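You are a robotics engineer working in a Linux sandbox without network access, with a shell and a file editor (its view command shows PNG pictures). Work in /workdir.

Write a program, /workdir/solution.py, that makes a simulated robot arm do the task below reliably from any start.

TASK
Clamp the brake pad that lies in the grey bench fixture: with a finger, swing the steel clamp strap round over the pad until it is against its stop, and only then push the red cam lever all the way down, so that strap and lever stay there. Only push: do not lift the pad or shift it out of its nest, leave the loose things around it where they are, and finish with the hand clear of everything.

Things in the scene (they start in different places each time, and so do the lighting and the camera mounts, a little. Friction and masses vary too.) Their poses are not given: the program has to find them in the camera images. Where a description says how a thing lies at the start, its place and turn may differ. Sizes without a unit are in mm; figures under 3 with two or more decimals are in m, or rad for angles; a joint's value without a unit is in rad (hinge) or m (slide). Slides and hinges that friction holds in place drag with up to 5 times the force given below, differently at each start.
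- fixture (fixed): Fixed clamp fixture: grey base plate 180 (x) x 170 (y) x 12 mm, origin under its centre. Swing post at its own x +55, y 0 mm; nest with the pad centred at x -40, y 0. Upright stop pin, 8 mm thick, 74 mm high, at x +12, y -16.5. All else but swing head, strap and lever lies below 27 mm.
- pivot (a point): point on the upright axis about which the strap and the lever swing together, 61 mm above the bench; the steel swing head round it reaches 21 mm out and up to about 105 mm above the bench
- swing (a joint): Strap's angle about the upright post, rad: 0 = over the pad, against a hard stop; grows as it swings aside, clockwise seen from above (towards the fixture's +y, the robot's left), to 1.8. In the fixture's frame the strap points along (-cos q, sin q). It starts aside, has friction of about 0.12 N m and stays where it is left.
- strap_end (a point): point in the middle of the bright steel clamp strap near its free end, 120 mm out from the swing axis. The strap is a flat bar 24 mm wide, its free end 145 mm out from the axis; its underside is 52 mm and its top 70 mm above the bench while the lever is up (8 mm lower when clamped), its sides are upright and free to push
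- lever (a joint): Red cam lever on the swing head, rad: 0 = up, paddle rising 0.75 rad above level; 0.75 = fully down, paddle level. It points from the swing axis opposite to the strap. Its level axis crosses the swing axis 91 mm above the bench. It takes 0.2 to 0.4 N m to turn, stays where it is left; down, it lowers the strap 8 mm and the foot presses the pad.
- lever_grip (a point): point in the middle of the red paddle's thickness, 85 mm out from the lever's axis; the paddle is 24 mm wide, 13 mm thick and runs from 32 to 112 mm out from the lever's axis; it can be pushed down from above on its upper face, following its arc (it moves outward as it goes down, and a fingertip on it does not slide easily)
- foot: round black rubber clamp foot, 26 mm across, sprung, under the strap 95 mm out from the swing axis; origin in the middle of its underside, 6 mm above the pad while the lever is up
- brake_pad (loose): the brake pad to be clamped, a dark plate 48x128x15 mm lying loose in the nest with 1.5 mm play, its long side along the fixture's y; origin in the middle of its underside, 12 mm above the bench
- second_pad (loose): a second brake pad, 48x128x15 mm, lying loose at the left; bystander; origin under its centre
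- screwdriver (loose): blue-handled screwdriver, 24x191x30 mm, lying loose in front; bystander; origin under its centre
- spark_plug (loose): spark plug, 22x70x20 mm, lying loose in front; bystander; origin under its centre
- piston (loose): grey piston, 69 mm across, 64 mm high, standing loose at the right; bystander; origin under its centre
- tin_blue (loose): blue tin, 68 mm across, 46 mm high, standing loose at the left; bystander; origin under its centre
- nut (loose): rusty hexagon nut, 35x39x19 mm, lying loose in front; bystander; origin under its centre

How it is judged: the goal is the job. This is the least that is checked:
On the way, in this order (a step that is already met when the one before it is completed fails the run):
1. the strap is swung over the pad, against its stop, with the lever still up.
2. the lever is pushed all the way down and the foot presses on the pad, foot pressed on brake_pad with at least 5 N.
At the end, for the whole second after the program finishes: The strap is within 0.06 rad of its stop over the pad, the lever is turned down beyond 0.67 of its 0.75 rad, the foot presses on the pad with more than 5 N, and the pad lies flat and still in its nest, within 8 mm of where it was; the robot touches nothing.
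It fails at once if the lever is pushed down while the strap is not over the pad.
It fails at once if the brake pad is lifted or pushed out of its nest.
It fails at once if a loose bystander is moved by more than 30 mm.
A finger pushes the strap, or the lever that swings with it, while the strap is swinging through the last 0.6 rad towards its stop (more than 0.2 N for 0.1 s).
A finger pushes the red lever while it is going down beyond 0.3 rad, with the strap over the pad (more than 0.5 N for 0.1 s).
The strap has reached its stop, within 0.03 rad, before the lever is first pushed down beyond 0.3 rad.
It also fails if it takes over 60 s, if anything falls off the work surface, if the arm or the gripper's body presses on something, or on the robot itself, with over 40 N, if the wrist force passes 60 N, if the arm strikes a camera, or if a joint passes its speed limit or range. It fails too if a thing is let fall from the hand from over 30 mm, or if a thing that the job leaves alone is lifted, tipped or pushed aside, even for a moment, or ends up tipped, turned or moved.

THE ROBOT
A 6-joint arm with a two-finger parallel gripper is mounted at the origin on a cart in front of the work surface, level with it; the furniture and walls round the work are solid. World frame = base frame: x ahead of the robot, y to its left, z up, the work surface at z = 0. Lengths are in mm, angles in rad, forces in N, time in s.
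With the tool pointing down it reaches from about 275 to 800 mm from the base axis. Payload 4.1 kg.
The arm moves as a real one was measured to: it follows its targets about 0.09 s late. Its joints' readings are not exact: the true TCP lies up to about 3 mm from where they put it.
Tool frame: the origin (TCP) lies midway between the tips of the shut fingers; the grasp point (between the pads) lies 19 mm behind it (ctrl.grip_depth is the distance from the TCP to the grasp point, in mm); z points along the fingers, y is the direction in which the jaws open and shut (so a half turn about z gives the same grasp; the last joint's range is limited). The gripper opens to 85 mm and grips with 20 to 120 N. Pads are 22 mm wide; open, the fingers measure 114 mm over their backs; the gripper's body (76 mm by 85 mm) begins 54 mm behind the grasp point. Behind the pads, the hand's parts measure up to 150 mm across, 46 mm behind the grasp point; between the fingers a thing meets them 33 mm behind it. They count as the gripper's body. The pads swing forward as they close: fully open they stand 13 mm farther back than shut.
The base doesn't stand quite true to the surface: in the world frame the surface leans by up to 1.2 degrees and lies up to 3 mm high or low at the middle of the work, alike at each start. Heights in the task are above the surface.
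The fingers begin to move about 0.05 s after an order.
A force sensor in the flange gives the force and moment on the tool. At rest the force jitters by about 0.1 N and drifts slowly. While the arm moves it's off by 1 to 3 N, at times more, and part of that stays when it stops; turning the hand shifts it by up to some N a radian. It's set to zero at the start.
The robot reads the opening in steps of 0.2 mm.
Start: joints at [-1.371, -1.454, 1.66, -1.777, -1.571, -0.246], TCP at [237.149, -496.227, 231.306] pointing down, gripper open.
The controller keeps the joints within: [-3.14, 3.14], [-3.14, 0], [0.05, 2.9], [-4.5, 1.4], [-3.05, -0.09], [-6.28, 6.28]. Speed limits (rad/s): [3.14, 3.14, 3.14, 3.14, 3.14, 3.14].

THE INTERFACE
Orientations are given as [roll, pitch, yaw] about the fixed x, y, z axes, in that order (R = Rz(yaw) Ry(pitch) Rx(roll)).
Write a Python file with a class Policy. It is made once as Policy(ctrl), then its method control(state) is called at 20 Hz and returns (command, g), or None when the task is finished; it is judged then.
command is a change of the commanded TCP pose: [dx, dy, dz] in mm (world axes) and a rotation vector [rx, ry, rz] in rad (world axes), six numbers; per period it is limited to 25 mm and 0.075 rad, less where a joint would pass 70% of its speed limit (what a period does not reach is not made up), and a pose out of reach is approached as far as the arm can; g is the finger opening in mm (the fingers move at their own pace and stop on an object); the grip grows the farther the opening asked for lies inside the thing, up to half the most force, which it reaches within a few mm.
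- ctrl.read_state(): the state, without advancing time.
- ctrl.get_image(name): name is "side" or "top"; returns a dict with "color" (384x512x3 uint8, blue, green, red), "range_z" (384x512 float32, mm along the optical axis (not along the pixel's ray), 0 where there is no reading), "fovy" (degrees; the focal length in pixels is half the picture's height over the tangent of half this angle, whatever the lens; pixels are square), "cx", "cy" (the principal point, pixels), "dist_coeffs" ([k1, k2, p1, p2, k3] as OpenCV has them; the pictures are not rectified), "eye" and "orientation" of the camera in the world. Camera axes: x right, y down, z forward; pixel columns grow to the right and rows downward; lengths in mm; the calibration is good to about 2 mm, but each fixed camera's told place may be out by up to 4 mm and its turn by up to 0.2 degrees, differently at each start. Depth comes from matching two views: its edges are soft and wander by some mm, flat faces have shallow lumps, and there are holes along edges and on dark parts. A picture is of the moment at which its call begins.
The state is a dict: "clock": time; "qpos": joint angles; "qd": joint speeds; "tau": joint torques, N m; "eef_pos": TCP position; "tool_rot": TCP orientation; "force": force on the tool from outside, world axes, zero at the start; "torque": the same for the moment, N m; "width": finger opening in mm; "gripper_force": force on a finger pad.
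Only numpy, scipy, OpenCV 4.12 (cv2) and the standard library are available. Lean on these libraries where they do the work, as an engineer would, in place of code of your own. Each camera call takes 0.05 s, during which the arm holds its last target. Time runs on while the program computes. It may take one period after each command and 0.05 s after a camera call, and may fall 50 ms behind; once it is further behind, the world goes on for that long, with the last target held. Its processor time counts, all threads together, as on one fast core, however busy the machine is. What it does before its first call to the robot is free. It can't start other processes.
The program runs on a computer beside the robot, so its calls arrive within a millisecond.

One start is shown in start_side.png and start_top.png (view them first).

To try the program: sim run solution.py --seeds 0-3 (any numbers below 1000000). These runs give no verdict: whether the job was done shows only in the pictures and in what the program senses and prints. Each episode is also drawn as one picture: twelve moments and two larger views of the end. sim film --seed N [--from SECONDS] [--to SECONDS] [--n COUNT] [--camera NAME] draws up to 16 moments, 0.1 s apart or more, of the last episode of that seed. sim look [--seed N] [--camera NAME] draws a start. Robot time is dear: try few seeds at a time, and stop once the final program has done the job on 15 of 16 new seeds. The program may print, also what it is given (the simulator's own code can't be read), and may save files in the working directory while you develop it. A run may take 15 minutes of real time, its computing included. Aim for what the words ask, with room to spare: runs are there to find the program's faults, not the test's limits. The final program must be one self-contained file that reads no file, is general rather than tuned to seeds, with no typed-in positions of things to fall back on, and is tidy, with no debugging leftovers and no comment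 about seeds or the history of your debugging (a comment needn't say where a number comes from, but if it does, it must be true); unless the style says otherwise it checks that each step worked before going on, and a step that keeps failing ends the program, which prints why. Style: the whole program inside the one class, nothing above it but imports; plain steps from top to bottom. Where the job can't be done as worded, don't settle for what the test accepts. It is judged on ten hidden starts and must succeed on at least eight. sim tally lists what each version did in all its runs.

View /workdir/start_side.png

View /workdir/start_top.png

```bash
cd /workdir; ls -la; sim --help; python3 -c "import matplotlib; print('mpl')"; nproc
```

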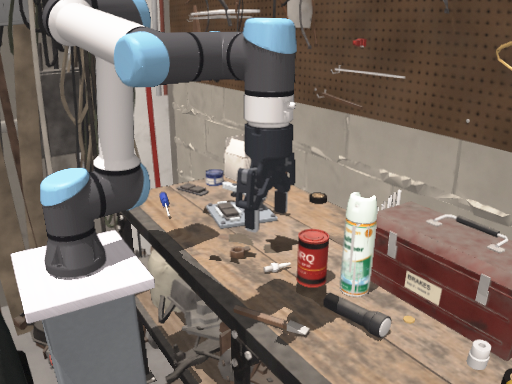

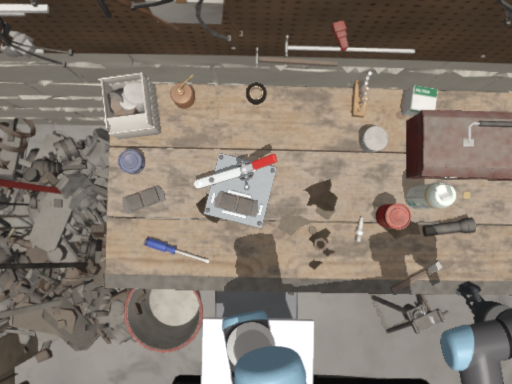

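```text
total 548
drwxr-xr-x  3 agent agent   4096 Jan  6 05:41 .
drwxr-xr-x 23 root  root    4096 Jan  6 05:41 ..
drwxr-xr-x  2 agent agent   4096 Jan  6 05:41 pics
-rw-r--r--  1 agent agent 287911 Jan  1  1970 start_side.png
-rw-r--r--  1 agent agent 254353 Jan  1  1970 start_top.png
usage: sim [-h] {run,look,film,tally} ...

positional arguments:
  {run,look,film,tally}

options:
  -h, --help            show this help message and exit
4
Traceback (most recent call last):
  File "<string>", line 1, in <module>
    import matplotlib; print('mpl')
    ^^^^^^^^^^^^^^^^^
ModuleNotFoundError: No module named 'matplotlib'
```

```bash
cd /workdir; sim run --help; sim look --help; sim film --help; mkdir -p data; cat > cap.py <<'E'
import numpy as np, pickle, time, os
class Policy:
    def __init__(s, ctrl):
        s.c=ctrl
    def control(s, st):
        d={'st':st,'top':[s.c.get_image('top') for _ in range(3)],'side':[s.c.get_image('side')]}
        n=len(os.listdir('/workdir/data'))
        pickle.dump(d,open('/workdir/data/%d_%d.pkl'%(n,os.getpid()),'wb'))
        print(st, {k:v for k,v in d['top'][0].items() if k not in('color','range_z')},{k:v for k,v in d['side'][0].items() if k not in('color','range_z')}, [a for a in dir(s.c) if a[0]!='_'])
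        return None
E
sim run cap.py --seeds 0-5; ls data pics
```

```text
usage: sim run [-h] [--seeds SEEDS] [--film] program

positional arguments:
  program

options:
  -h, --help     show this help message and exit
  --seeds SEEDS
  --film
usage: sim look [-h] [--seed SEED] [--camera CAMERA]

options:
  -h, --help       show this help message and exit
  --seed SEED
  --camera CAMERA
usage: sim film [-h] [--seed SEED] [--from START] [--to STOP] [--n N]
                [--camera CAMERA]

options:
  -h, --help       show this help message and exit
  --seed SEED
  --from START
  --to STOP
  --n N
  --camera CAMERA
seed 0: ran (1.5 s)
  peaks (forces smoothed over 0.04 s; joint_speed as a share of its limit): {'wrist_N': 0.02, 'joint_speed': 0.0}
  printed:
    {'clock': 0.0, 'qpos': array([-1.37112 , -1.453512,  1.660032, -1.777296, -1.5708  , -0.246132]), 'qd': array([ 0.00100478, -0.00029141, -0.00138536, -0.00111111, -0.00122962,
           -0.00020191]), 'tau': array([-4.10666345e-01, -2.72497225e+01, -2.27630840e+01, -2.54537369e+00,
           -1.16039483e-02,  2.11566962e-03]), 'eef_pos': array([ 237.13681333, -496.21912991,  231.29665076]), 'tool_rot': array([-3.14159126e+00,  2.06091810e-05, -1.12498800e+00]), 'force': array([0., 0., 0.]), 'torque': array([-7.81701398e-05, -1.09987884e-03,  6.65328149e-04]), 'gripper_force': 0.0, 'width': 85.34} {'fovy': 42.64819173829828, 'cx': 254.43142507961747, 'cy': 190.34221675830915, 'dist_coeffs': array([-0.06137926,  0.        ,  0.        ,  0.        ,  0.        ]), 'eye': array([ 449.83691831,    4.87752323, 1422.40590763]), 'orientation': array([-3.08993535,  0.01633143, -1.56667356])} {'fovy': 46.230769109266944, 'cx': 247.07514263538454, 'cy': 191.84856233382897, 'dist_coeffs': array([-0.15964825,  0.        ,  0.        ,  0.        ,  0.        ]), 'eye': array([ -179.15624747, -1047.9416104 ,   517.10476851]), 'orientation': array([-1.88476925,  0.02961342, -0.5871233 ])} ['MotionError', 'get_image', 'grip_depth',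 'read_state']
seed 1: ran (1.5 s)
  peaks (forces smoothed over 0.04 s; joint_speed as a share of its limit): {'wrist_N': 0.02, 'joint_speed': 0.0}
  printed:
    {'clock': 0.0, 'qpos': array([-1.371096, -1.453488,  1.660008, -1.777308, -1.5708  , -0.246096]), 'qd': array([-0.00014339,  0.00051797, -0.00114048, -0.00048919,  0.0019654 ,
            0.00124683]), 'tau': array([-4.09536145e-01, -2.72565568e+01, -2.27605045e+01, -2.54459970e+00,
           -5.84469881e-03,  4.88435142e-03]), 'eef_pos': array([ 237.15138288, -496.22658269,  231.29665703]), 'tool_rot': array([ 3.14159112e+00,  8.97078027e-06, -1.12500000e+00]), 'force': array([0., 0., 0.]), 'torque': array([0.01274822, 0.00849832, 0.00480367]), 'gripper_force': 0.0, 'width': 85.34} {'fovy': 42.64819173829828, 'cx': 254.43142507961747, 'cy': 190.34221675830915, 'dist_coeffs': array([-0.06137926,  0.        ,  0.        ,  0.        ,  0.        ]), 'eye': array([ 452.09036039,   -6.51429492, 1419.30810804]), 'orientation': array([-3.11497481,  0.01061113, -1.59018617])} {'fovy': 46.230769109266944, 'cx': 247.07514263538454, 'cy': 191.84856233382897, 'dist_coeffs': array([-0.15964825,  0.        ,  0.        ,  0.        ,  0.        ]), 'eye': array([ -161.6578435 , -1043.15491194,   540.17791145]), 'orientation': array([-1.91804253,  0.01806647, -0.57703736])} ['MotionError', 'get_image', 'grip_depth', 'read_state']
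seed 2: ran (1.5 s)
  peaks (forces smoothed over 0.04 s; joint_speed as a share of its limit): {'wrist_N': 0.02, 'joint_speed': 0.0}
  printed:
    {'clock': 0.0, 'qpos': array([-1.371072, -1.453488,  1.66002 , -1.777296, -1.570812, -0.246072]), 'qd': array([-0.00035045, -0.00051867,  0.00133321,  0.00017898,  0.00116088,
           -0.00142278]), 'tau': array([-4.10647622e-01, -2.72611509e+01, -2.27632877e+01, -2.54547759e+00,
           -1.11310367e-02, -3.72330421e-03]), 'eef_pos': array([ 237.15858347, -496.21416518,  231.28965316]), 'tool_rot': array([ 3.14158533e+00,  3.51709395e-05, -1.12500000e+00]), 'force': array([0., 0., 0.]), 'torque': array([-0.0001957 ,  0.00185204,  0.00139661]), 'gripper_force': 0.0, 'width': 85.34} {'fovy': 42.64819173829828, 'cx': 254.43142507961747, 'cy': 190.34221675830915, 'dist_coeffs': array([-0.06137926,  0.        ,  0.        ,  0.        ,  0.        ]), 'eye': array([ 436.57656454,  -13.55880429, 1445.80159228]), 'orientation': array([-3.09384022,  0.0217384 , -1.5999154 ])} {'fovy': 46.230769109266944, 'cx': 247.07514263538454, 'cy': 191.84856233382897, 'dist_coeffs': array([-0.15964825,  0.        ,  0.        ,  0.        ,  0.        ]), 'eye': array([ -157.12557846, -1049.3442528 ,   534.80492113]), 'orientation': array([-1.88280823,  0.02748526, -0.56980411])} ['MotionError', 'get_image', 'grip_depth', 'read_state']
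seed 3: ran (1.5 s)
  peaks (forces smoothed over 0.04 s; joint_speed as a share of its limit): {'wrist_N': 0.02, 'joint_speed': 0.0}
  printed:
    {'clock': 0.0, 'qpos': array([-1.371096, -1.453488,  1.659996, -1.777296, -1.570776, -0.246096]), 'qd': array([-0.00062388,  0.00105487,  0.00045907,  0.00050949, -0.00017318,
           -0.00103287]), 'tau': array([-4.15009736e-01, -2.72688695e+01, -2.27644619e+01, -2.53963045e+00,
           -8.67163829e-03, -7.16462850e-04]), 'eef_pos': array([ 237.15800542, -496.22622641,  231.30126113]), 'tool_rot': array([-3.14157091e+00,  3.12391349e-06, -1.12500000e+00]), 'force': array([0., 0., 0.]), 'torque': array([-0.01003597,  0.00157191,  0.00765067]), 'gripper_force': 0.0, 'width': 85.34} {'fovy': 42.64819173829828, 'cx': 254.43142507961747, 'cy': 190.34221675830915, 'dist_coeffs': array([-0.06137926,  0.        ,  0.        ,  0.        ,  0.        ]), 'eye': array([ 452.06527958,  -14.02592773, 1441.15019641]), 'orientation': array([-3.10706575,  0.02198699, -1.58338451])} {'fovy': 46.230769109266944, 'cx': 247.07514263538454, 'cy': 191.84856233382897, 'dist_coeffs': array([-0.15964825,  0.        ,  0.        ,  0.        ,  0.        ]), 'eye': array([ -179.51469978, -1052.62773611,   531.06532163]), 'orientation': array([-1.89900341, -0.01966497, -0.56702661])} ['MotionError', 'get_image', 'grip_depth', 'read_state']
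seed 4: ran (1.5 s)
  peaks (forces smoothed over 0.04 s; joint_speed as a share of its limit): {'wrist_N': 0.02, 'joint_speed': 0.0}
  printed:
    {'clock': 0.0, 'qpos': array([-1.371096, -1.453488,  1.660008, -1.777284, -1.570788, -0.246096]), 'qd': array([-6.95794596e-06,  6.18456327e-04, -1.94902218e-04, -1.16121473e-03,
           -6.11518287e-04,  1.93043956e-04]), 'tau': array([-4.11556543e-01, -2.72651947e+01, -2.27644852e+01, -2.54341078e+00,
           -1.57920259e-02, -2.82107997e-03]), 'eef_pos': array([ 237.15329681, -496.21950061,  231.29425717]), 'tool_rot': array([-3.14157670e+00,  2.93242485e-05, -1.12500000e+00]), 'force': array([0., 0., 0.]), 'torque': array([ 0.0017803 , -0.00332976,  0.01558163]), 'gripper_force': 0.0, 'width': 85.34} {'fovy': 42.64819173829828, 'cx': 254.43142507961747, 'cy': 190.34221675830915, 'dist_coeffs': array([-0.06137926,  0.        ,  0.        ,  0.        ,  0.        ]), 'eye': array([ 453.87339408,   -7.97163702, 1416.75560793]), 'orientation': array([-3.08820919,  0.01092204, -1.60244103])} {'fovy': 46.230769109266944, 'cx': 247.07514263538454, 'cy': 191.84856233382897, 'dist_coeffs': array([-0.15964825,  0.        ,  0.        ,  0.        ,  0.        ]), 'eye': array([ -172.54893468, -1041.20518491,   540.7059359 ]), 'orientation': array([-1.8949356 , -0.01263906, -0.58316838])} ['MotionError', 'get_image', 'grip_depth', 'read_state']
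seed 5: ran (1.5 s)
  peaks (forces smoothed over 0.04 s; joint_speed as a share of its limit): {'wrist_N': 0.02, 'joint_speed': 0.0}
  printed:
    {'clock': 0.0, 'qpos': array([-1.371084, -1.453512,  1.660008, -1.77732 , -1.570788, -0.24612 ]), 'qd': array([ 0.00062568,  0.00197759, -0.00053211, -0.00190201,  0.00066654,
           -0.00022802]), 'tau': array([-4.11041020e-01, -2.72747469e+01, -2.27697054e+01, -2.54100861e+00,
           -1.71908497e-02,  2.45736456e-03]), 'eef_pos': array([ 237.16087883, -496.22469484,  231.31065892]), 'tool_rot': array([-3.14159132e+00, -2.88680376e-05, -1.12496400e+00]), 'force': array([0., 0., 0.]), 'torque': array([-0.01499562, -0.00527413, -0.00127934]), 'gripper_force': 0.0, 'width': 85.34} {'fovy': 42.64819173829828, 'cx': 254.43142507961747, 'cy': 190.34221675830915, 'dist_coeffs': array([-0.06137926,  0.        ,  0.        ,  0.        ,  0.        ]), 'eye': array([ 427.62828375,   -7.95213126, 1446.14923508]), 'orientation': array([-3.08242657,  0.01529589, -1.58933013])} {'fovy': 46.230769109266944, 'cx': 247.07514263538454, 'cy': 191.84856233382897, 'dist_coeffs': array([-0.15964825,  0.        ,  0.        ,  0.        ,  0.        ]), 'eye': array([ -149.58300099, -1052.87826953,   524.78626033]), 'orientation': array([-1.88997862,  0.02834198, -0.55061634])} ['MotionError', 'get_image', 'grip_depth', 'read_state']
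6 run
data:
0_876.pkl
1_874.pkl
2_875.pkl
3_877.pkl
4_918.pkl
5_915.pkl

pics:
```

```bash
cd /workdir; cat > v.py <<'E'
import numpy as np, pickle, glob, cv2
from scipy.spatial.transform import Rotation as R
def cloud(im):
    h,w=im['range_z'].shape; f=h/2/np.tan(np.radians(im['fovy'])/2)
    K=np.array([[f,0,im['cx']],[0,f,im['cy']],[0,0,1]])
    uv=np.stack(np.meshgrid(np.arange(w),np.arange(h)),-1).reshape(-1,1,2).astype(float)
    n=cv2.undistortPoints(uv,K,im['dist_coeffs']).reshape(h,w,2)
    r=np.dstack([n,np.ones((h,w))])@R.from_euler('xyz',im['orientation']).as_matrix().T
    return im['eye']+r*im['range_z'][...,None]
if __name__=='__main__':
  rows=[];S=[]
  for f in sorted(glob.glob('data/*.pkl')):
    d=pickle.load(open(f,'rb')); im=d['top'][0]
    P=cloud(im); z=P[...,2]
    zc=cv2.applyColorMap(np.clip((z+10)*255/170,0,255).astype(np.uint8),cv2.COLORMAP_TURBO); zc[im['range_z']==0]=0
    sl=np.s_[125:245,180:310]
    rows.append(np.vstack([cv2.resize(a[sl],None,fx=4,fy=4,interpolation=i) for a,i in((im['color'],cv2.INTER_CUBIC),(zc,0))]))
    S.append(im['color'])
    print(np.std([i['range_z'][200:220,290:300] for i in d['top']],0).mean())
  cv2.imwrite('a.png',np.hstack(rows[:3]));cv2.imwrite('b.png',np.hstack(rows[3:]))
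  cv2.imwrite('c.png',np.vstack([np.hstack(S[:3]),np.hstack(S[3:])]))
E
python3 v.py
```

View /workdir/a.png

View /workdir/b.png

View /workdir/c.png

```text
18.786747
19.440496
2.649184
5.534893
5.7319126
2.308465
```

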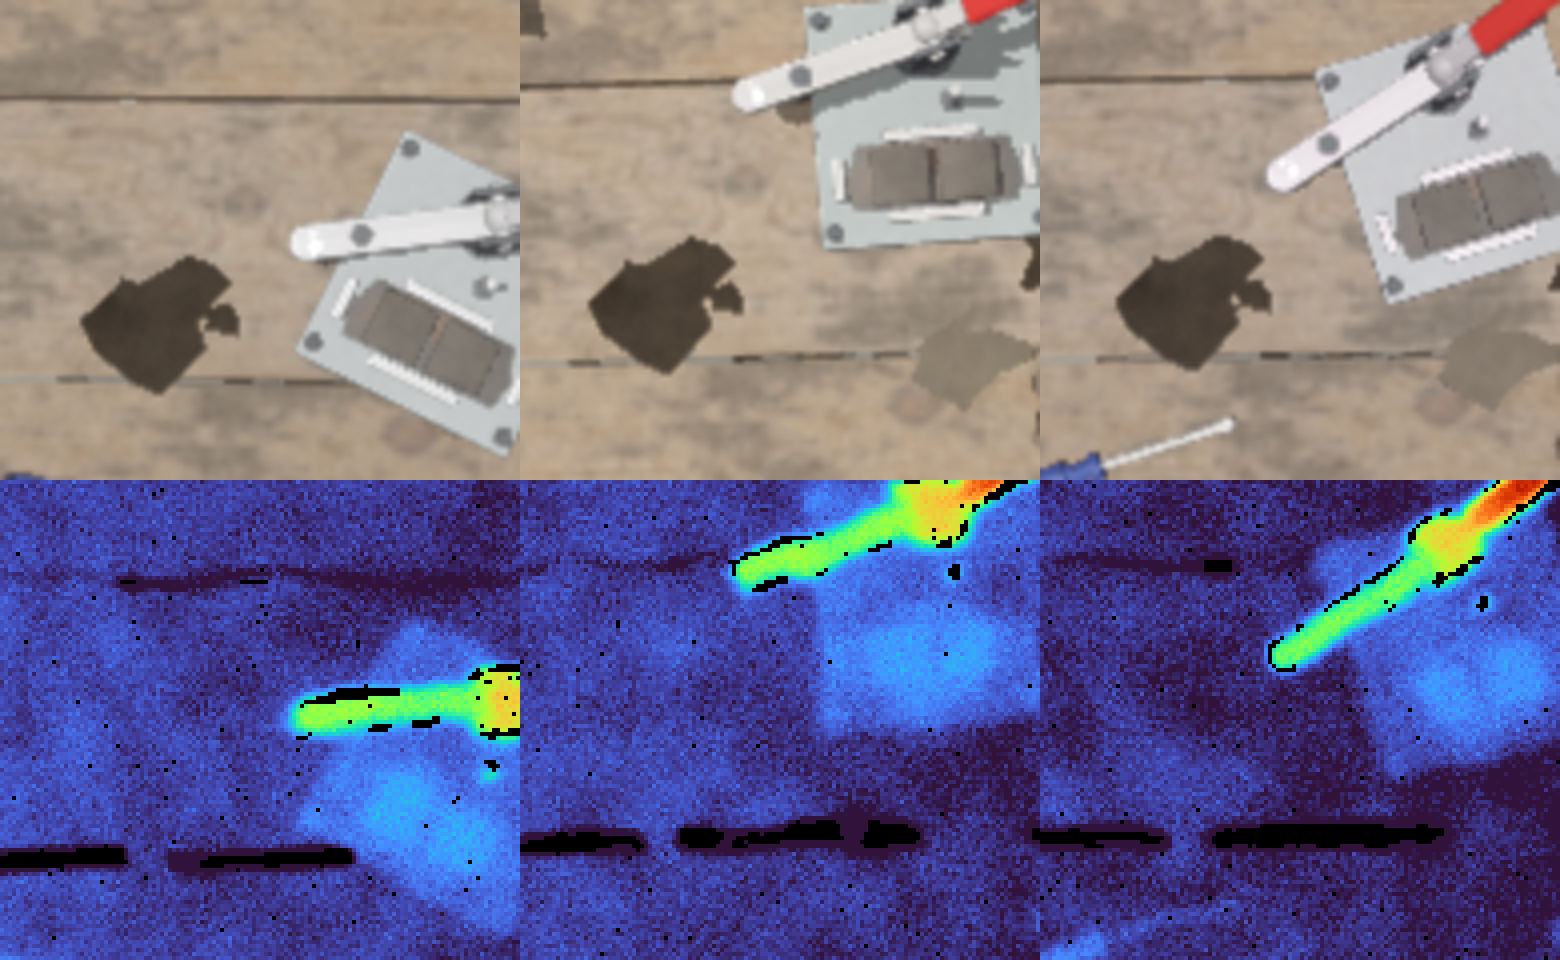

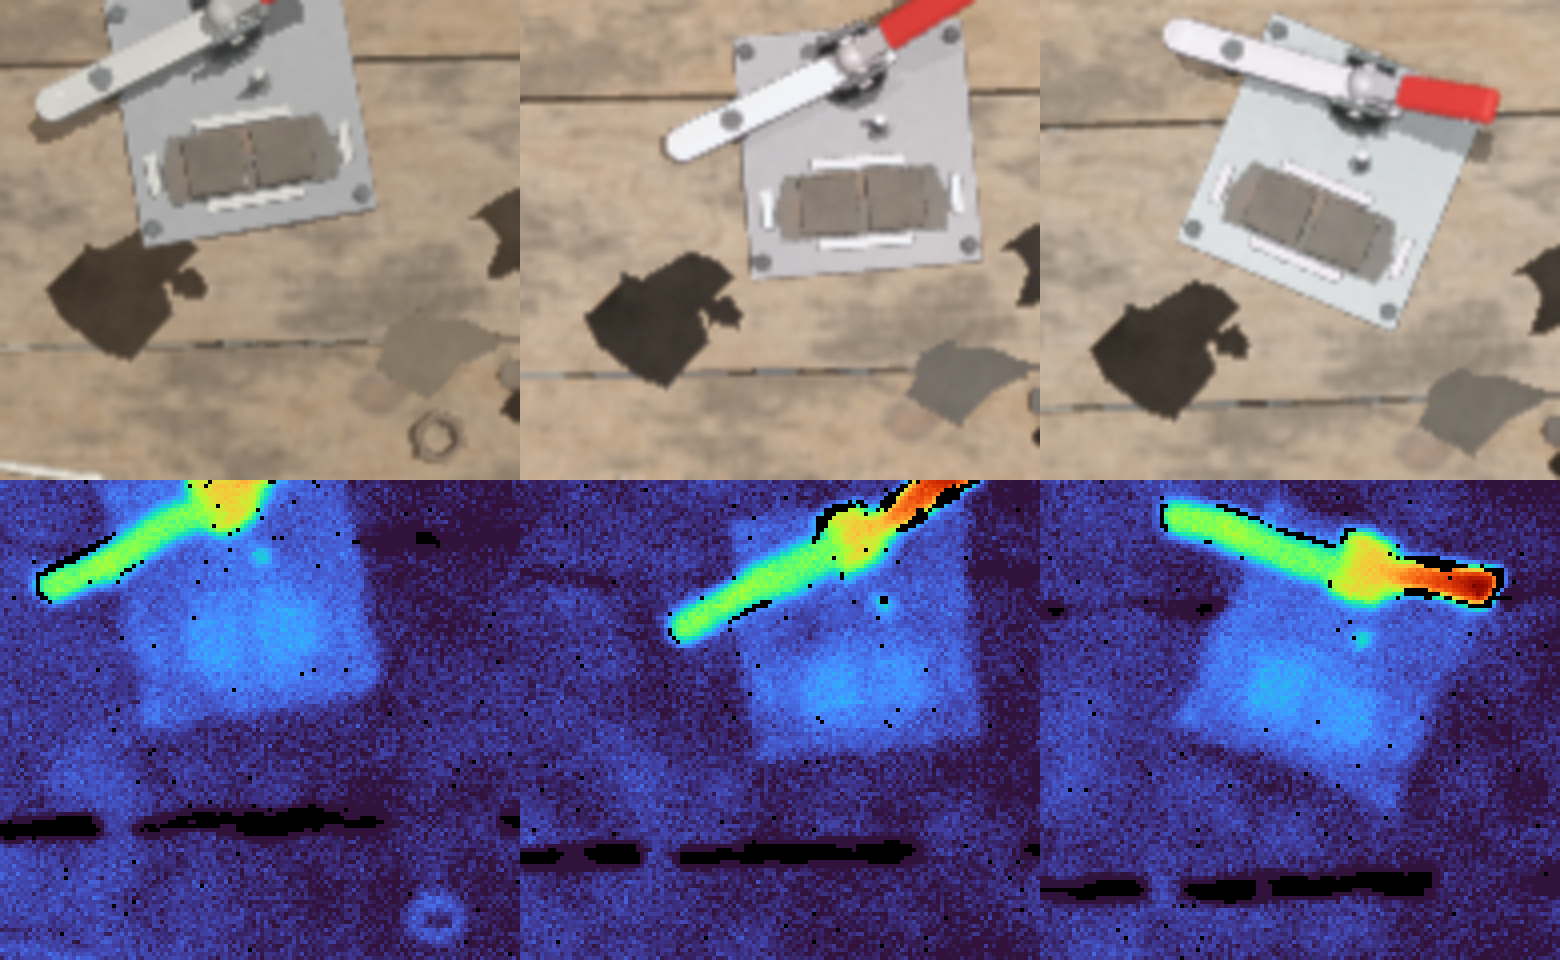

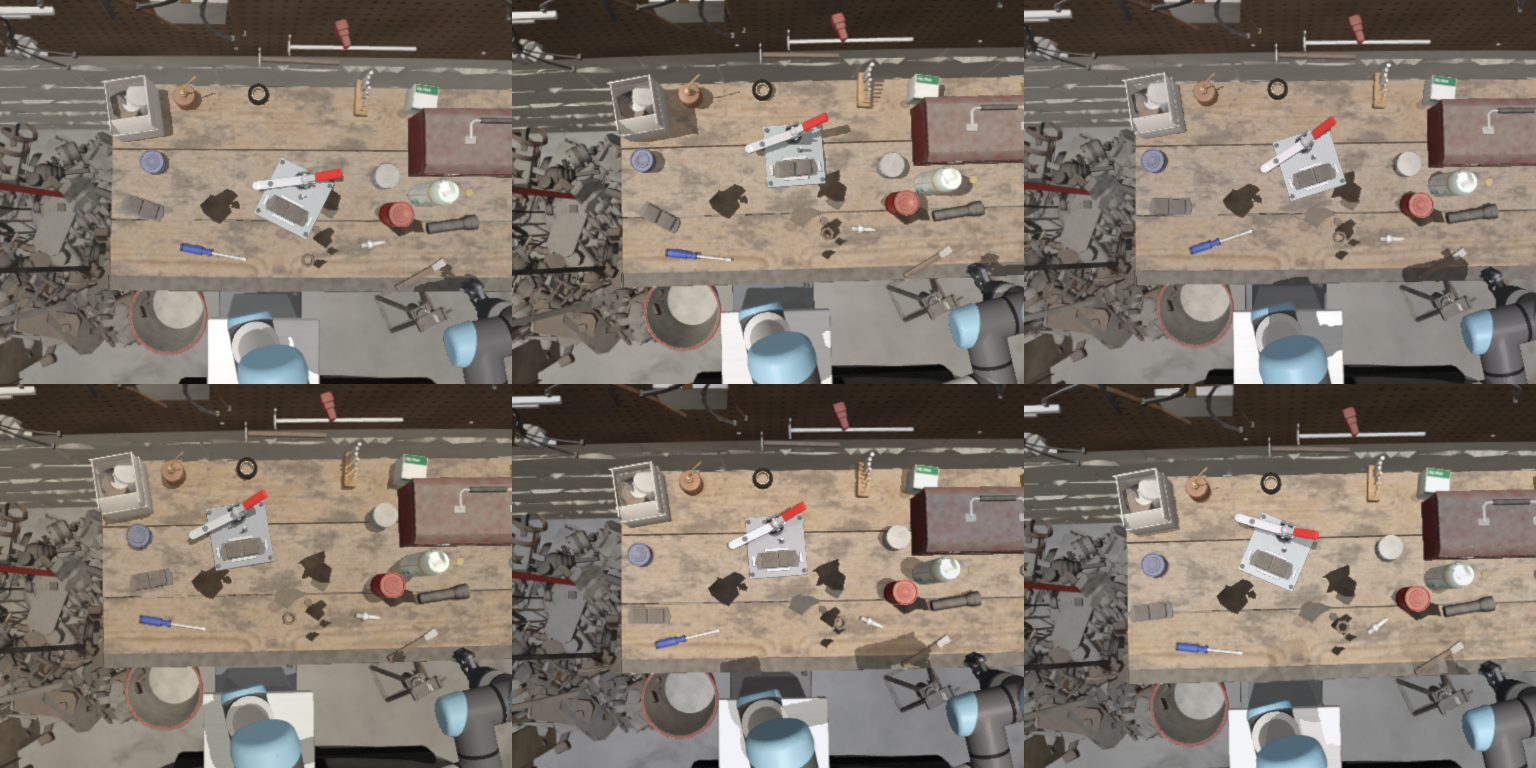

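```bash
cd /workdir; cat > solution.py <<'E'
import cv2
import numpy as np
from scipy import ndimage, optimize
from scipy.spatial.transform import Rotation


class Policy:
    """Swing the clamp strap to its stop, then push the cam lever down, with the fingers shut.

    The top camera locates the clamp and checks each step; the force sensor finds the stops.
    The "strap frame" has its origin on the bench under the pivot, x along the strap, z up,
    and y the way the strap moves towards its stop. Units: mm, rad, N, s.
    """

    class Failed(Exception):
        """A step did not work; the message says why."""

    PERIOD = 0.05
    TRIES = 3

    # The fixture and the hand.
    PLATE_HALF = (90.0, 85.0)
    PLATE_TOP = 12.0
    POST_X = 55.0
    BAR_HALF_WIDTH = 12.0
    STRAP_LENGTH = 145.0
    STRAP_TOP = 70.0
    STRAP_DROP = 8.0
    SWING_RANGE = 1.8
    LEVER_AXIS_HEIGHT = 91.0
    LEVER_RANGE = 0.75
    PADDLE_SPAN = (32.0, 112.0)
    PADDLE_HALF_THICKNESS = 6.5
    FINGER_HALF_WIDTH = 11.0
    FINGER_HALF_THICKNESS = 7.0

    # Where and how the hand pushes.
    TRAVEL_HEIGHT = 260.0
    STRAP_PUSH_RADIUS = 118.0
    STRAP_PUSH_HEIGHT = 50.0
    LEVER_PUSH_RADIUS = 88.0
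    FORCE_LIMIT = 42.0

    def __init__(self, ctrl):
        self.ctrl = ctrl
        self.state = ctrl.read_state()
        self.pos = np.array(self.state["eef_pos"], float)
        self.rot = Rotation.from_euler("xyz", self.state["tool_rot"])
        self.lookout = np.append(self.pos[:2], self.TRAVEL_HEIGHT)
        self.steps = self.job()

    def control(self, state):
        self.state = state
        return next(self.steps, None)

    # ------------------------------------------------------------------ the job

    def job(self):
        try:
            yield from self.move(self.lookout, self.rot)
            self.look()
            if self.lever > 0.3:
                raise self.Failed("the lever is not up at the start")
            yield from self.attempt("swinging the strap", self.swing_strap, self.check_strap)
            yield from self.attempt("pushing the lever", self.push_lever, self.check_lever)
            print("Done: the strap is at its stop and the lever is down.")
        except self.Failed as why:
            print(f"Stopped: {why}")

    def attempt(self, name, action, check):
        """Do a step, withdraw the hand and check the result; repeat it if it did not work."""
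        for _ in range(self.TRIES):
            fault = None
            try:
                yield from action()
            except self.Failed as why:
                fault = why
            yield from self.withdraw()
            self.look()
            fault = fault or check()
            if not fault:
                return
            print(f"Trouble {name}: {fault}")
        raise self.Failed(f"{name} failed {self.TRIES} times")

    def swing_strap(self):
        """Come down behind the strap and push it round until it is felt to stop."""
        offset = self.BAR_HALF_WIDTH + self.FINGER_HALF_WIDTH
        tip = np.array([self.STRAP_PUSH_RADIUS, -offset, self.STRAP_PUSH_HEIGHT])
        swing = self.swing + 0.17
        grip = self.nearest_grip(swing)

        def pose(angle):
            frame = self.strap_rotation(angle)
            return self.pivot + frame.apply(tip), frame * grip

        yield from self.come_down(*pose(swing), slow_for=45.0)
        rest = self.state["force"]
        pushes = []
        try:
            while True:
                speed = np.interp(swing, [0.14, 0.3], [7.0, 60.0])
                speed = min(speed, 2.0 * (len(pushes) + 1))
                swing -= speed * self.PERIOD / self.STRAP_PUSH_RADIUS
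                yield from self.step(*pose(swing))
                load = self.state["force"] - rest
                pushes.append(-load @ self.strap_rotation(swing).apply([0, 1, 0]))
                if swing < 0.14 and pushes[-1] > 12.0:
                    break
                if np.linalg.norm(load) > 25.0:
                    raise self.Failed("the strap is blocked before its stop")
                if swing < -0.2:
                    raise self.Failed("no stop was felt")
            yield from self.hold(0.3)
            self.side_error = -swing * self.STRAP_PUSH_RADIUS
        except self.Failed:
            yield from self.move(*pose(swing + 0.1), speed=50.0)
            raise
        yield from self.move(*pose(swing + 0.1), speed=50.0)

    def check_strap(self):
        if abs(self.swing) > 0.05:
            return f"the strap is seen {self.swing:.2f} rad from its stop"
        return None

    def push_lever(self):
        """Touch the paddle from above and follow its arc down until it is felt to stop."""
        if self.check_strap():
            raise self.Failed(self.check_strap())
        frame = self.strap_rotation(0.0)
        rot = frame * self.nearest_grip(0.0)
        radius, lever = self.LEVER_PUSH_RADIUS, self.lever

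        def tip(angle):
            contact = self.paddle_top(radius, self.side_error, angle)
            return self.pivot + frame.apply(contact + [self.FINGER_HALF_THICKNESS, 0, 0])

        yield from self.come_down(tip(lever) + [0, 0, 22], rot, slow_for=20.0)
        rest = self.state["force"]
        lift = 22.0
        while np.linalg.norm(self.state["force"] - rest) < 2.5:
            lift -= 0.5
            if lift < -22:
                raise self.Failed("no paddle")
            yield from self.step(tip(lever) + [0, 0, lift], rot)
        print('touch', lift)
        while True:
            speed = np.interp(lever, [0.45, 0.6], [20.0, 6.0])
            lever += speed * self.PERIOD / radius
            yield from self.step(tip(lever) + [0, 0, lift], rot)
            load = self.state["force"] - rest
            if np.linalg.norm(load) > 32 or lever > 0.95:
                break
        print('end', lever)
        yield from self.hold(0.3)
        yield from self.move(self.pos + [0, 0, 15], rot, speed=50.0)

    def check_lever(self):
        if self.lever < self.LEVER_RANGE - 0.07:
            return f"the lever is seen at only {self.lever:.2f} rad"
        return self.check_strap()

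    # ------------------------------------------------------------------ geometry

    def strap_rotation(self, swing):
        return self.bench * Rotation.from_euler("z", self.yaw + np.pi - swing)

    def paddle_top(self, radius, side, lever):
        """Point on the paddle's upper face, in the strap frame."""
        rise = self.LEVER_RANGE - lever
        c, s, t = np.cos(rise), np.sin(rise), self.PADDLE_HALF_THICKNESS
        return np.array([t * s - radius * c, side, self.LEVER_AXIS_HEIGHT + radius * s + t * c])

    def nearest_grip(self, swing):
        """Hand's turn in the strap frame: pointing down, jaws along the strap, the nearer way."""
        grips = [Rotation.from_euler("xz", [np.pi, turn]) for turn in (np.pi / 2, -np.pi / 2)]
        frame = self.strap_rotation(swing)
        return min(grips, key=lambda grip: (frame * grip * self.rot.inv()).magnitude())

    # ------------------------------------------------------------------ motion

    def step(self, pos, rot):
        """Command a pose for one period, with the fingers shut."""
        command = np.concatenate([pos - self.pos, (rot * self.rot.inv()).as_rotvec()])
        self.pos, self.rot = pos, rot
        yield command, 0.0

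    def hold(self, seconds):
        for _ in range(round(seconds / self.PERIOD)):
            yield from self.step(self.pos, self.rot)

    def move(self, pos, rot, speed=400.0, guard=None):
        """Move smoothly along a straight line; fail if the force changes by more than guard."""
        start, start_rot, rest = self.pos, self.rot, self.state["force"]
        turn = (rot * start_rot.inv()).as_rotvec()
        seconds = max(np.linalg.norm(pos - start) / speed, np.linalg.norm(turn) / 1.2, 0.25)
        count = int(np.ceil(seconds * np.pi / 2 / self.PERIOD))
        for share in (1 - np.cos(np.linspace(0, np.pi, count + 1)[1:])) / 2:
            yield from self.step(start + share * (pos - start),
                                 Rotation.from_rotvec(share * turn) * start_rot)
            if guard and np.linalg.norm(self.state["force"] - rest) > guard:
                raise self.Failed("the hand met something on its way")

    def come_down(self, pos, rot, slow_for):
        """Travel to above a pose and descend to it, the last stretch slowly and by feel."""
        yield from self.move(np.append(pos[:2], self.TRAVEL_HEIGHT), rot)
        yield from self.move(pos + [0, 0, slow_for], rot, speed=250.0)
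        yield from self.hold(0.25)
        yield from self.move(pos, rot, speed=45.0, guard=8.0)
        yield from self.hold(0.3)
        if np.linalg.norm(self.state["eef_pos"] - pos) > 3.0:
            raise self.Failed("the arm did not reach its target")

    def withdraw(self):
        """Go straight up, then out of the top camera's view of the fixture."""
        yield from self.move(np.append(self.pos[:2], self.TRAVEL_HEIGHT), self.rot, speed=250.0)
        yield from self.move(self.lookout, self.rot)
        yield from self.hold(0.2)

    # ------------------------------------------------------------------ vision

    def look(self):
        """Measure the bench, the fixture's pose and both joint angles with the top camera."""
        for _ in range(self.TRIES):
            try:
                self.take_picture()
                self.find_bench()
                self.fit_outlines(self.find_clamp())
                return
            except self.Failed as why:
                fault = why
        raise fault

    def take_picture(self):
        """Average a few frames into one colour picture and one world point per pixel."""
        shots = [self.ctrl.get_image("top") for _ in range(4)]
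        shot = shots[0]
        self.colour = np.mean([s["color"] for s in shots], axis=0, dtype=np.float32)
        ranges = np.array([s["range_z"] for s in shots])
        readings = (ranges > 0).sum(axis=0)
        depth = np.where(readings > 0, ranges.sum(axis=0) / np.maximum(readings, 1), np.nan)

        rows, cols = depth.shape
        focal = rows / 2 / np.tan(np.radians(shot["fovy"]) / 2)
        self.lens = (np.array([[focal, 0, shot["cx"]], [0, focal, shot["cy"]], [0, 0, 1]]),
                     np.array(shot["dist_coeffs"], float))
        self.eye = np.array(shot["eye"], float)
        self.view = Rotation.from_euler("xyz", shot["orientation"]).as_matrix()
        pixels = np.dstack(np.meshgrid(np.arange(cols), np.arange(rows))).astype(float)
        rays = cv2.undistortPoints(pixels.reshape(-1, 1, 2), *self.lens).reshape(rows, cols, 2)
        self.cloud = self.eye + np.dstack([rays * depth[..., None], depth]) @ self.view.T

        blue, green, red = np.moveaxis(self.colour, 2, 0)
        total = blue + green + red + 30.0
        self.redness = (red - green) / total
        self.warmth = (red - blue) / total
        self.whiteness = blue / 255.0

    def sample(self, picture, points):
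        """Values of a picture where the given world points appear in it."""
        pixels, _ = cv2.projectPoints((points - self.eye) @ self.view,
                                      np.zeros(3), np.zeros(3), *self.lens)
        return ndimage.map_coordinates(picture, pixels[:, 0, ::-1].T, order=1, mode="nearest")

    def find_bench(self):
        """Fit the work surface's plane and give each pixel its height above it."""
        x, y, z = np.moveaxis(self.cloud, 2, 0)
        self.in_reach = (x > 0) & (np.hypot(x, y) > 275) & (np.hypot(x, y) < 800)
        points = self.cloud[self.in_reach & (np.abs(z) < 25)][::5]
        if len(points) < 500:
            raise self.Failed("the work surface is not in view")
        terms = np.column_stack([points[:, :2], np.ones(len(points))])
        self.plane = optimize.least_squares(lambda p: terms @ p - points[:, 2], np.zeros(3),
                                            jac=lambda p: terms, loss="cauchy", f_scale=2.5).x
        self.bench = Rotation.from_rotvec([self.plane[1], -self.plane[0], 0.0])
        self.height = z - self.cloud[..., :2] @ self.plane[:2] - self.plane[2]

    def find_clamp(self):
        """Find the long, narrow, raised thing with one red end.

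        Sets the lever's angle and returns a rough pivot x, y and heading of the strap.
        """
        raised = ndimage.binary_closing(self.in_reach & (self.height > 45))
        labels, _ = ndimage.label(raised)
        red = raised & (self.redness > 0.2) & (self.height > 75)
        for label in np.unique(labels[red]):
            blob = (labels == label) & np.isfinite(self.height)
            paddle = blob & ndimage.binary_erosion(red)
            if paddle.sum() < 25:
                continue
            points = self.cloud[blob][:, :2]
            middle = points.mean(axis=0)
            axes = np.linalg.svd(points - middle, full_matrices=False)[2]
            length, width = np.ptp(np.percentile((points - middle) @ axes.T, [1, 99], axis=0), axis=0)
            if not (190 < length < 290 and width < 75):
                continue
            paddle_middle = self.cloud[paddle][:, :2].mean(axis=0)
            along = axes[0] * np.sign(axes[0] @ (middle - paddle_middle))
            radius = np.mean(self.PADDLE_SPAN)
            angles = np.linspace(-0.1, self.LEVER_RANGE + 0.1, 96)
            tops = [self.paddle_top(radius, 0.0, angle)[2] for angle in angles]
            self.lever = angles[np.argmin(np.abs(tops - self.height[paddle].mean()))]
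            pivot = paddle_middle - along * self.paddle_top(radius, 0.0, self.lever)[0]
            return np.append(pivot, np.arctan2(along[1], along[0]))
        raise self.Failed("no strap with a red lever is in view")

    def edge_contrast(self, picture, edges, x, y, heading):
        """Mean fall of a picture's value from inside to outside over each edge of an outline.

        An edge is (one end, other end, outward direction), in a frame on the bench at x, y.
        """
        edges = np.array(edges, float)
        points = np.linspace(edges[:, 0], edges[:, 1], 30)
        pairs = np.stack([points - 2.5 * edges[:, 2], points + 2.5 * edges[:, 2]])
        frame = self.bench * Rotation.from_euler("z", heading)
        world = frame.apply(pairs.reshape(-1, 3)) + [x, y, self.plane @ [x, y, 1]]
        inside, outside = self.sample(picture, world).reshape(pairs.shape[:-1])
        return (inside - outside).mean(axis=0)

    def fit_outlines(self, rough):
        """Refine the pose by laying the outlines of plate, strap and paddle on the colour edges."""
        near, far = -self.PLATE_HALF[0] - self.POST_X, self.PLATE_HALF[0] - self.POST_X
        side, top = self.PLATE_HALF[1], self.PLATE_TOP
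        plate = [([near, s * side, top], [far, s * side, top], [0, s, 0]) for s in (-1, 1)]
        plate += [([x, -side, top], [x, side, top], [np.sign(x), 0, 0]) for x in (near, far)]
        lever = np.clip(self.lever, 0.0, self.LEVER_RANGE)
        half, top = self.BAR_HALF_WIDTH, self.STRAP_TOP - self.STRAP_DROP * lever / self.LEVER_RANGE
        strap = [([35, s * half, top], [self.STRAP_LENGTH - half, s * half, top], [0, s, 0])
                 for s in (-1, 1)]
        paddle = [(*(self.paddle_top(r, s * half, lever) for r in self.PADDLE_SPAN), [0, s, 0])
                  for s in (-1, 1)]
        coolness = -self.warmth

        def plate_fit(x, y, yaw):
            return self.edge_contrast(coolness, plate, x, y, yaw).mean()

        def bar_fit(x, y, heading):
            return (0.3 * self.edge_contrast(self.whiteness, strap, x, y, heading).mean()
                    + 0.15 * self.edge_contrast(self.redness, paddle, x, y, heading).mean())

        def refine(p):
            simplex = p + np.vstack([np.zeros(4), np.diag([3.0, 3.0, 0.03, 0.03])])
            return optimize.minimize(
                lambda p: -plate_fit(*p[:3]) - bar_fit(p[0], p[1], p[3]), p, method="Nelder-Mead",
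                options={"initial_simplex": simplex, "xatol": 0.05, "fatol": 1e-5})

        x, y, heading = rough
        along = np.array([np.cos(heading), np.sin(heading)])
        guesses = [(*(rough[:2] + shift * along), heading - np.pi + swing)
                   for shift in (-6, -2, 2, 6) for swing in np.arange(-0.1, self.SWING_RANGE + 0.1, 0.03)]
        guess = max(guesses, key=lambda g: plate_fit(*g))
        x, y, yaw, heading = refine(np.append(guess, heading)).x
        self.quality = (plate_fit(x, y, yaw), bar_fit(x, y, heading), self.edge_contrast(coolness, plate, x, y, yaw))
        self.outl = (plate, strap, paddle)
        if plate_fit(x, y, yaw) < 0.02 or bar_fit(x, y, heading) < 0.02:
            raise self.Failed("the fixture's outline does not match the picture")
        self.pivot = np.array([x, y, self.plane @ [x, y, 1]])
        self.yaw = yaw
        self.swing = yaw + np.pi - heading
E
cat > t.py <<'E'
import pickle,glob,time,sys,numpy as np,cv2
from solution import *
class C:
    def __init__(s,d): s.d=d;s.i=0
    def read_state(s): return s.d['st']
    def get_image(s,n): s.i+=1; return s.d[n][s.i%len(s.d[n])]
T=[]
for f in sorted(glob.glob(sys.argv[1])):
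    d=pickle.load(open(f,'rb')); p=Policy(C(d)); t=time.process_time()
    try: p.look()
    except Exception as e: print(f,'FAIL',repr(e)); continue
    np.set_printoptions(precision=3,suppress=True)
    print(f,'%.2fs'%(time.process_time()-t),p.pivot,'rough',p.find_clamp()[:2]-p.pivot[:2],'yaw %.3f sw %.3f lev %.2f'%((p.yaw+np.pi)%(2*np.pi)-np.pi,p.swing,p.lever),p.plane*[1000,1000,1],getattr(p,'quality',''))
    S=5; im=cv2.resize(p.colour.astype(np.uint8),None,fx=S,fy=S,interpolation=cv2.INTER_CUBIC)
    def px(w): return ((cv2.projectPoints((np.atleast_2d(w)-p.eye)@p.view,np.zeros(3),np.zeros(3),*p.lens)[0][:,0]+.5)*S-.5).round().astype(int)
    fr=p.strap_rotation(p.swing); pf=p.strap_rotation(np.pi)
    for F,pts in((pf,[[-145,-85,12],[35,-85,12],[35,85,12],[-145,85,12]]),(pf,[[-119,-64,27],[-71,-64,27],[-71,64,27],[-119,64,27]]),(fr,[[0,-12,70],[145,-12,70],[145,12,70],[0,12,70]]),(fr,[p.paddle_top(r,s,np.clip(p.lever,0,.75)) for r,s in((32,-12),(112,-12),(112,12),(32,12))])):
        cv2.polylines(im,[px(p.pivot+F.apply(np.array(pts,float)))],True,(0,160,0),1)
    c=px(p.pivot+pf.apply([-25,0,0]))[0]; T.append(im[c[1]-250:c[1]+250,c[0]-270:c[0]+250])
T=T[:12]
while len(T)%3: T.append(T[0]*0)
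cv2.imwrite('a.png',np.vstack([np.hstack(T[i:i+3]) for i in range(0,len(T),3)]))
P=p.cloud[(p.cloud[...,2]>90)&(abs(p.cloud[...,1])<250)&(p.cloud[...,0]>700)]
for z in range(100,800,100):
    m=(P[:,2]>z)&(P[:,2]<z+100)
    if m.sum(): print(z,np.percentile(P[m,0],1))
E
python3 t.py 'data/*.pkl'
```

View /workdir/a.png

```text
data/0_876.pkl 0.46s [ 551.218 -108.188   -2.713] rough [0.462 1.004] yaw -0.461 sw 0.984 lev 0.20 [ 0.493 17.616 -1.078] (np.float32(0.055938832), np.float32(0.10794799), array([0.062, 0.046, 0.057, 0.059], dtype=float32))
data/1_874.pkl 0.55s [664.58  -65.05   -3.115] rough [-0.699 -3.999] yaw 0.045 sw 1.307 lev 0.13 [ 2.358 19.47  -3.415] (np.float32(0.05285891), np.float32(0.11923797), array([0.063, 0.048, 0.056, 0.043], dtype=float32))
data/2_875.pkl 0.54s [634.292 -56.356  -6.784] rough [ 0.145 -2.62 ] yaw 0.296 sw 1.305 lev 0.16 [-0.244 14.953 -5.787] (np.float32(0.039086267), np.float32(0.10929646), array([0.044, 0.042, 0.047, 0.023], dtype=float32))
data/3_877.pkl 0.53s [659.392  57.262  -2.632] rough [-1.302 -1.415] yaw 0.148 sw 1.273 lev 0.17 [ 0.526 20.286 -4.14 ] (np.float32(0.063930824), np.float32(0.11992453), array([0.07 , 0.059, 0.068, 0.059], dtype=float32))
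data/4_918.pkl 0.48s [652.385 -12.362  -5.764] rough [-0.152 -3.3  ] yaw 0.067 sw 1.203 lev 0.13 [ 0.115 18.005 -5.616] (np.float32(0.061096795), np.float32(0.12351705), array([0.062, 0.054, 0.058, 0.07 ], dtype=float32))
data/5_915.pkl 0.53s [646.297 -14.932  -5.138] rough [-1.593 -2.931] yaw -0.433 sw 1.461 lev 0.14 [-1.845 17.987 -3.677] (np.float32(0.044153314), np.float32(0.13173637), array([0.053, 0.053, 0.06 , 0.011], dtype=float32))
100 825.1168147229156
200 798.6190388003993
300 789.7317195779768
400 784.295116990581
500 777.1864116734442
600 779.2582432985407
700 777.1493246170886
```

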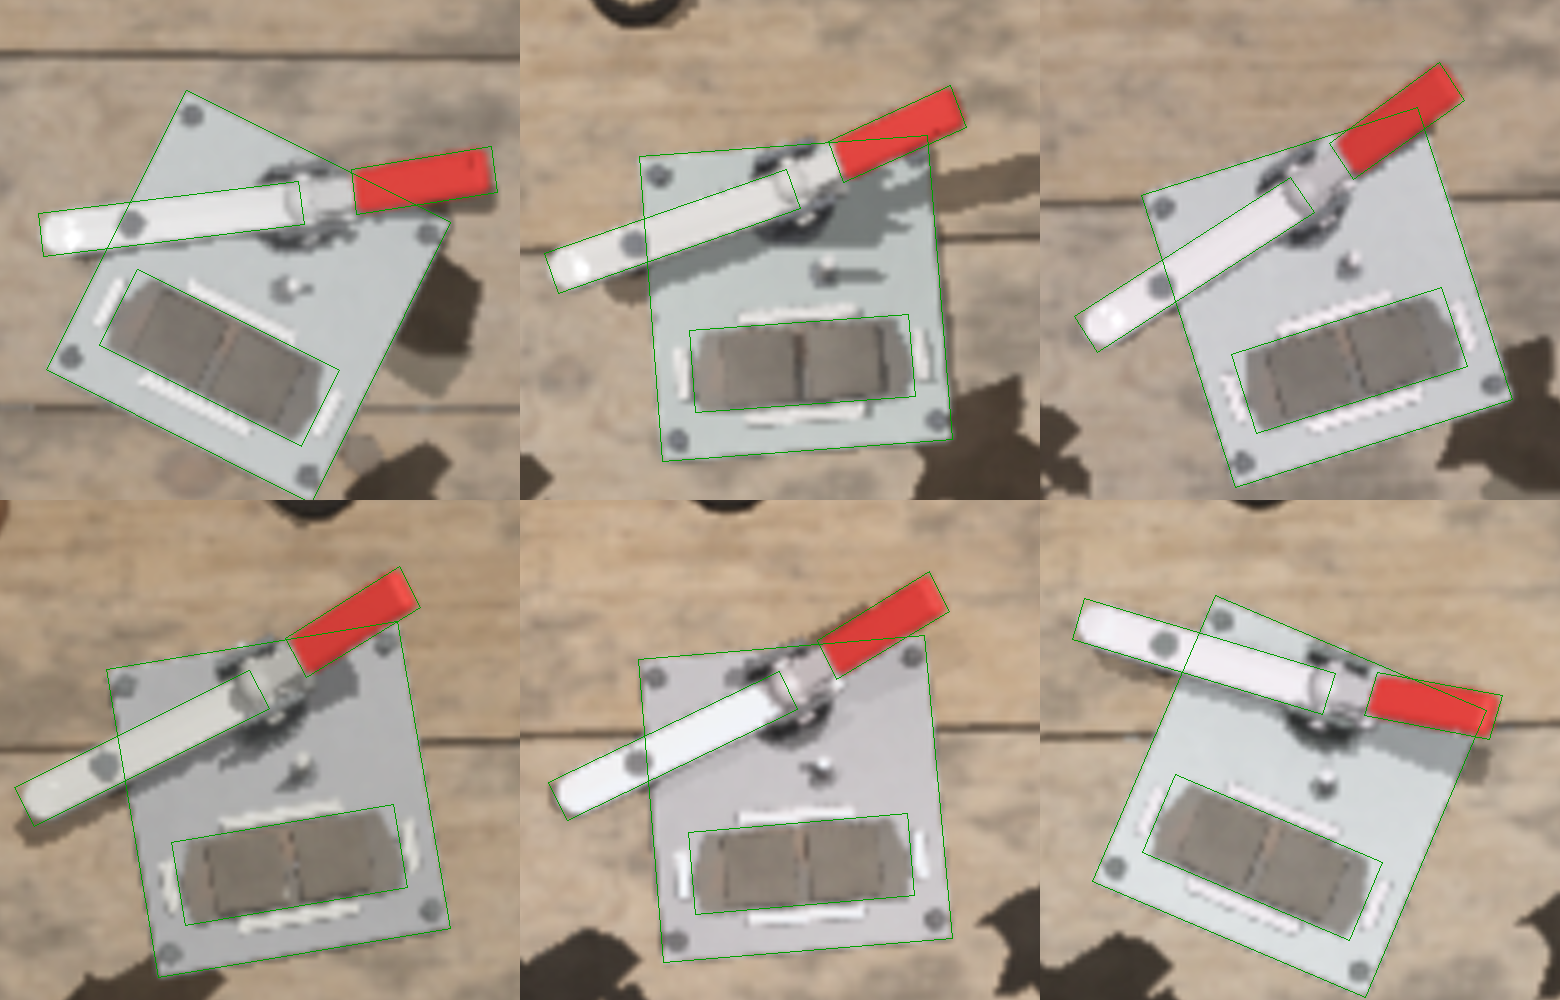

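```bash
cd /workdir; cat > w.py <<'E'
import pickle,glob,numpy as np,cv2
from v import cloud
from solution import *
np.set_printoptions(precision=0,suppress=True,linewidth=200)
class C:
    def __init__(s,d): s.d=d;s.i=0
    def read_state(s): return s.d['st']
    def get_image(s,n): s.i+=1; return s.d[n][s.i%len(s.d[n])]
A=np.full((900,1300,3),255,np.uint8);B=np.full((900,500,3),255,np.uint8)
for f in sorted(glob.glob('data/*.pkl')):
    d=pickle.load(open(f,'rb'))
    p=Policy(C(d));p.look()
    pts=np.array([p.paddle_top(r,0,0) for r in range(32,113,8)])
    print(p.sample(p.height,p.pivot+p.strap_rotation(p.swing).apply(pts))-pts[:,2], p.sample(p.height,p.pivot+p.strap_rotation(p.swing).apply([[r,0,70] for r in range(50,140,15)]))-70)
    for n in('top','side'):
        im=d[n][0];P=cloud(im);m=(im['range_z']>0)&(P[...,0]>600)&(P[...,0]<1099)&(abs(P[...,1])<350)&(P[...,2]>-20)&(P[...,2]<800)
        Q=P[m];c=im['color'][m]
        B[(850-Q[:,2]).astype(int),(Q[:,0]-600).astype(int)]=c if n=='top' else (255,0,0)
        if n=='top':
          for q,cc in zip(Q,cv2.applyColorMap(np.clip((Q[:,0]-700)*255/250,0,255).astype(np.uint8),cv2.COLORMAP_TURBO)[:,0]): cv2.circle(A,(int(400-q[1]),int(850-q[2])),2,tuple(map(int,cc)),-1)
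for x in range(0,500,50): cv2.line(B,(x,860),(x,880),0); cv2.putText(B,str(600+x),(x,895),0,.4,0)
cv2.imwrite('b.png',np.hstack([A[:,:800],B]))
E
python3 w.py
```

View /workdir/b.png

```text
[ -6.  -7.  -3.  -4.  -5.  -7.  -8.  -7. -10.  -8. -15.] [-4. -5. -2.  2.  1. -0.]
[-16. -11.  -4.  -5.  -3.  -5.  -8.  -6. -11. -12. -20.] [ 1. -1.  0.  5.  0.  0.]
[-12. -14.  -8.  -6.  -6.  -3.  -4.  -5.  -7. -10. -11.] [ 1. -1.  1.  3.  1. -2.]
[-11.  -8.  -6.  -5.  -6.  -7.  -7.  -7.  -8.  -7. -21.] [-2.  1. -2.  0. -2. -2.]
[ -8.  -8.  -3.  -5.  -1.  -6.  -5.  -7.  -7.  -7. -11.] [-0.  1.  2.  3. -2. -1.]
[-10. -18. -14. -10. -10. -12. -11. -11. -12. -14. -23.] [-8. -4.  0.  2.  1.  0.]
```

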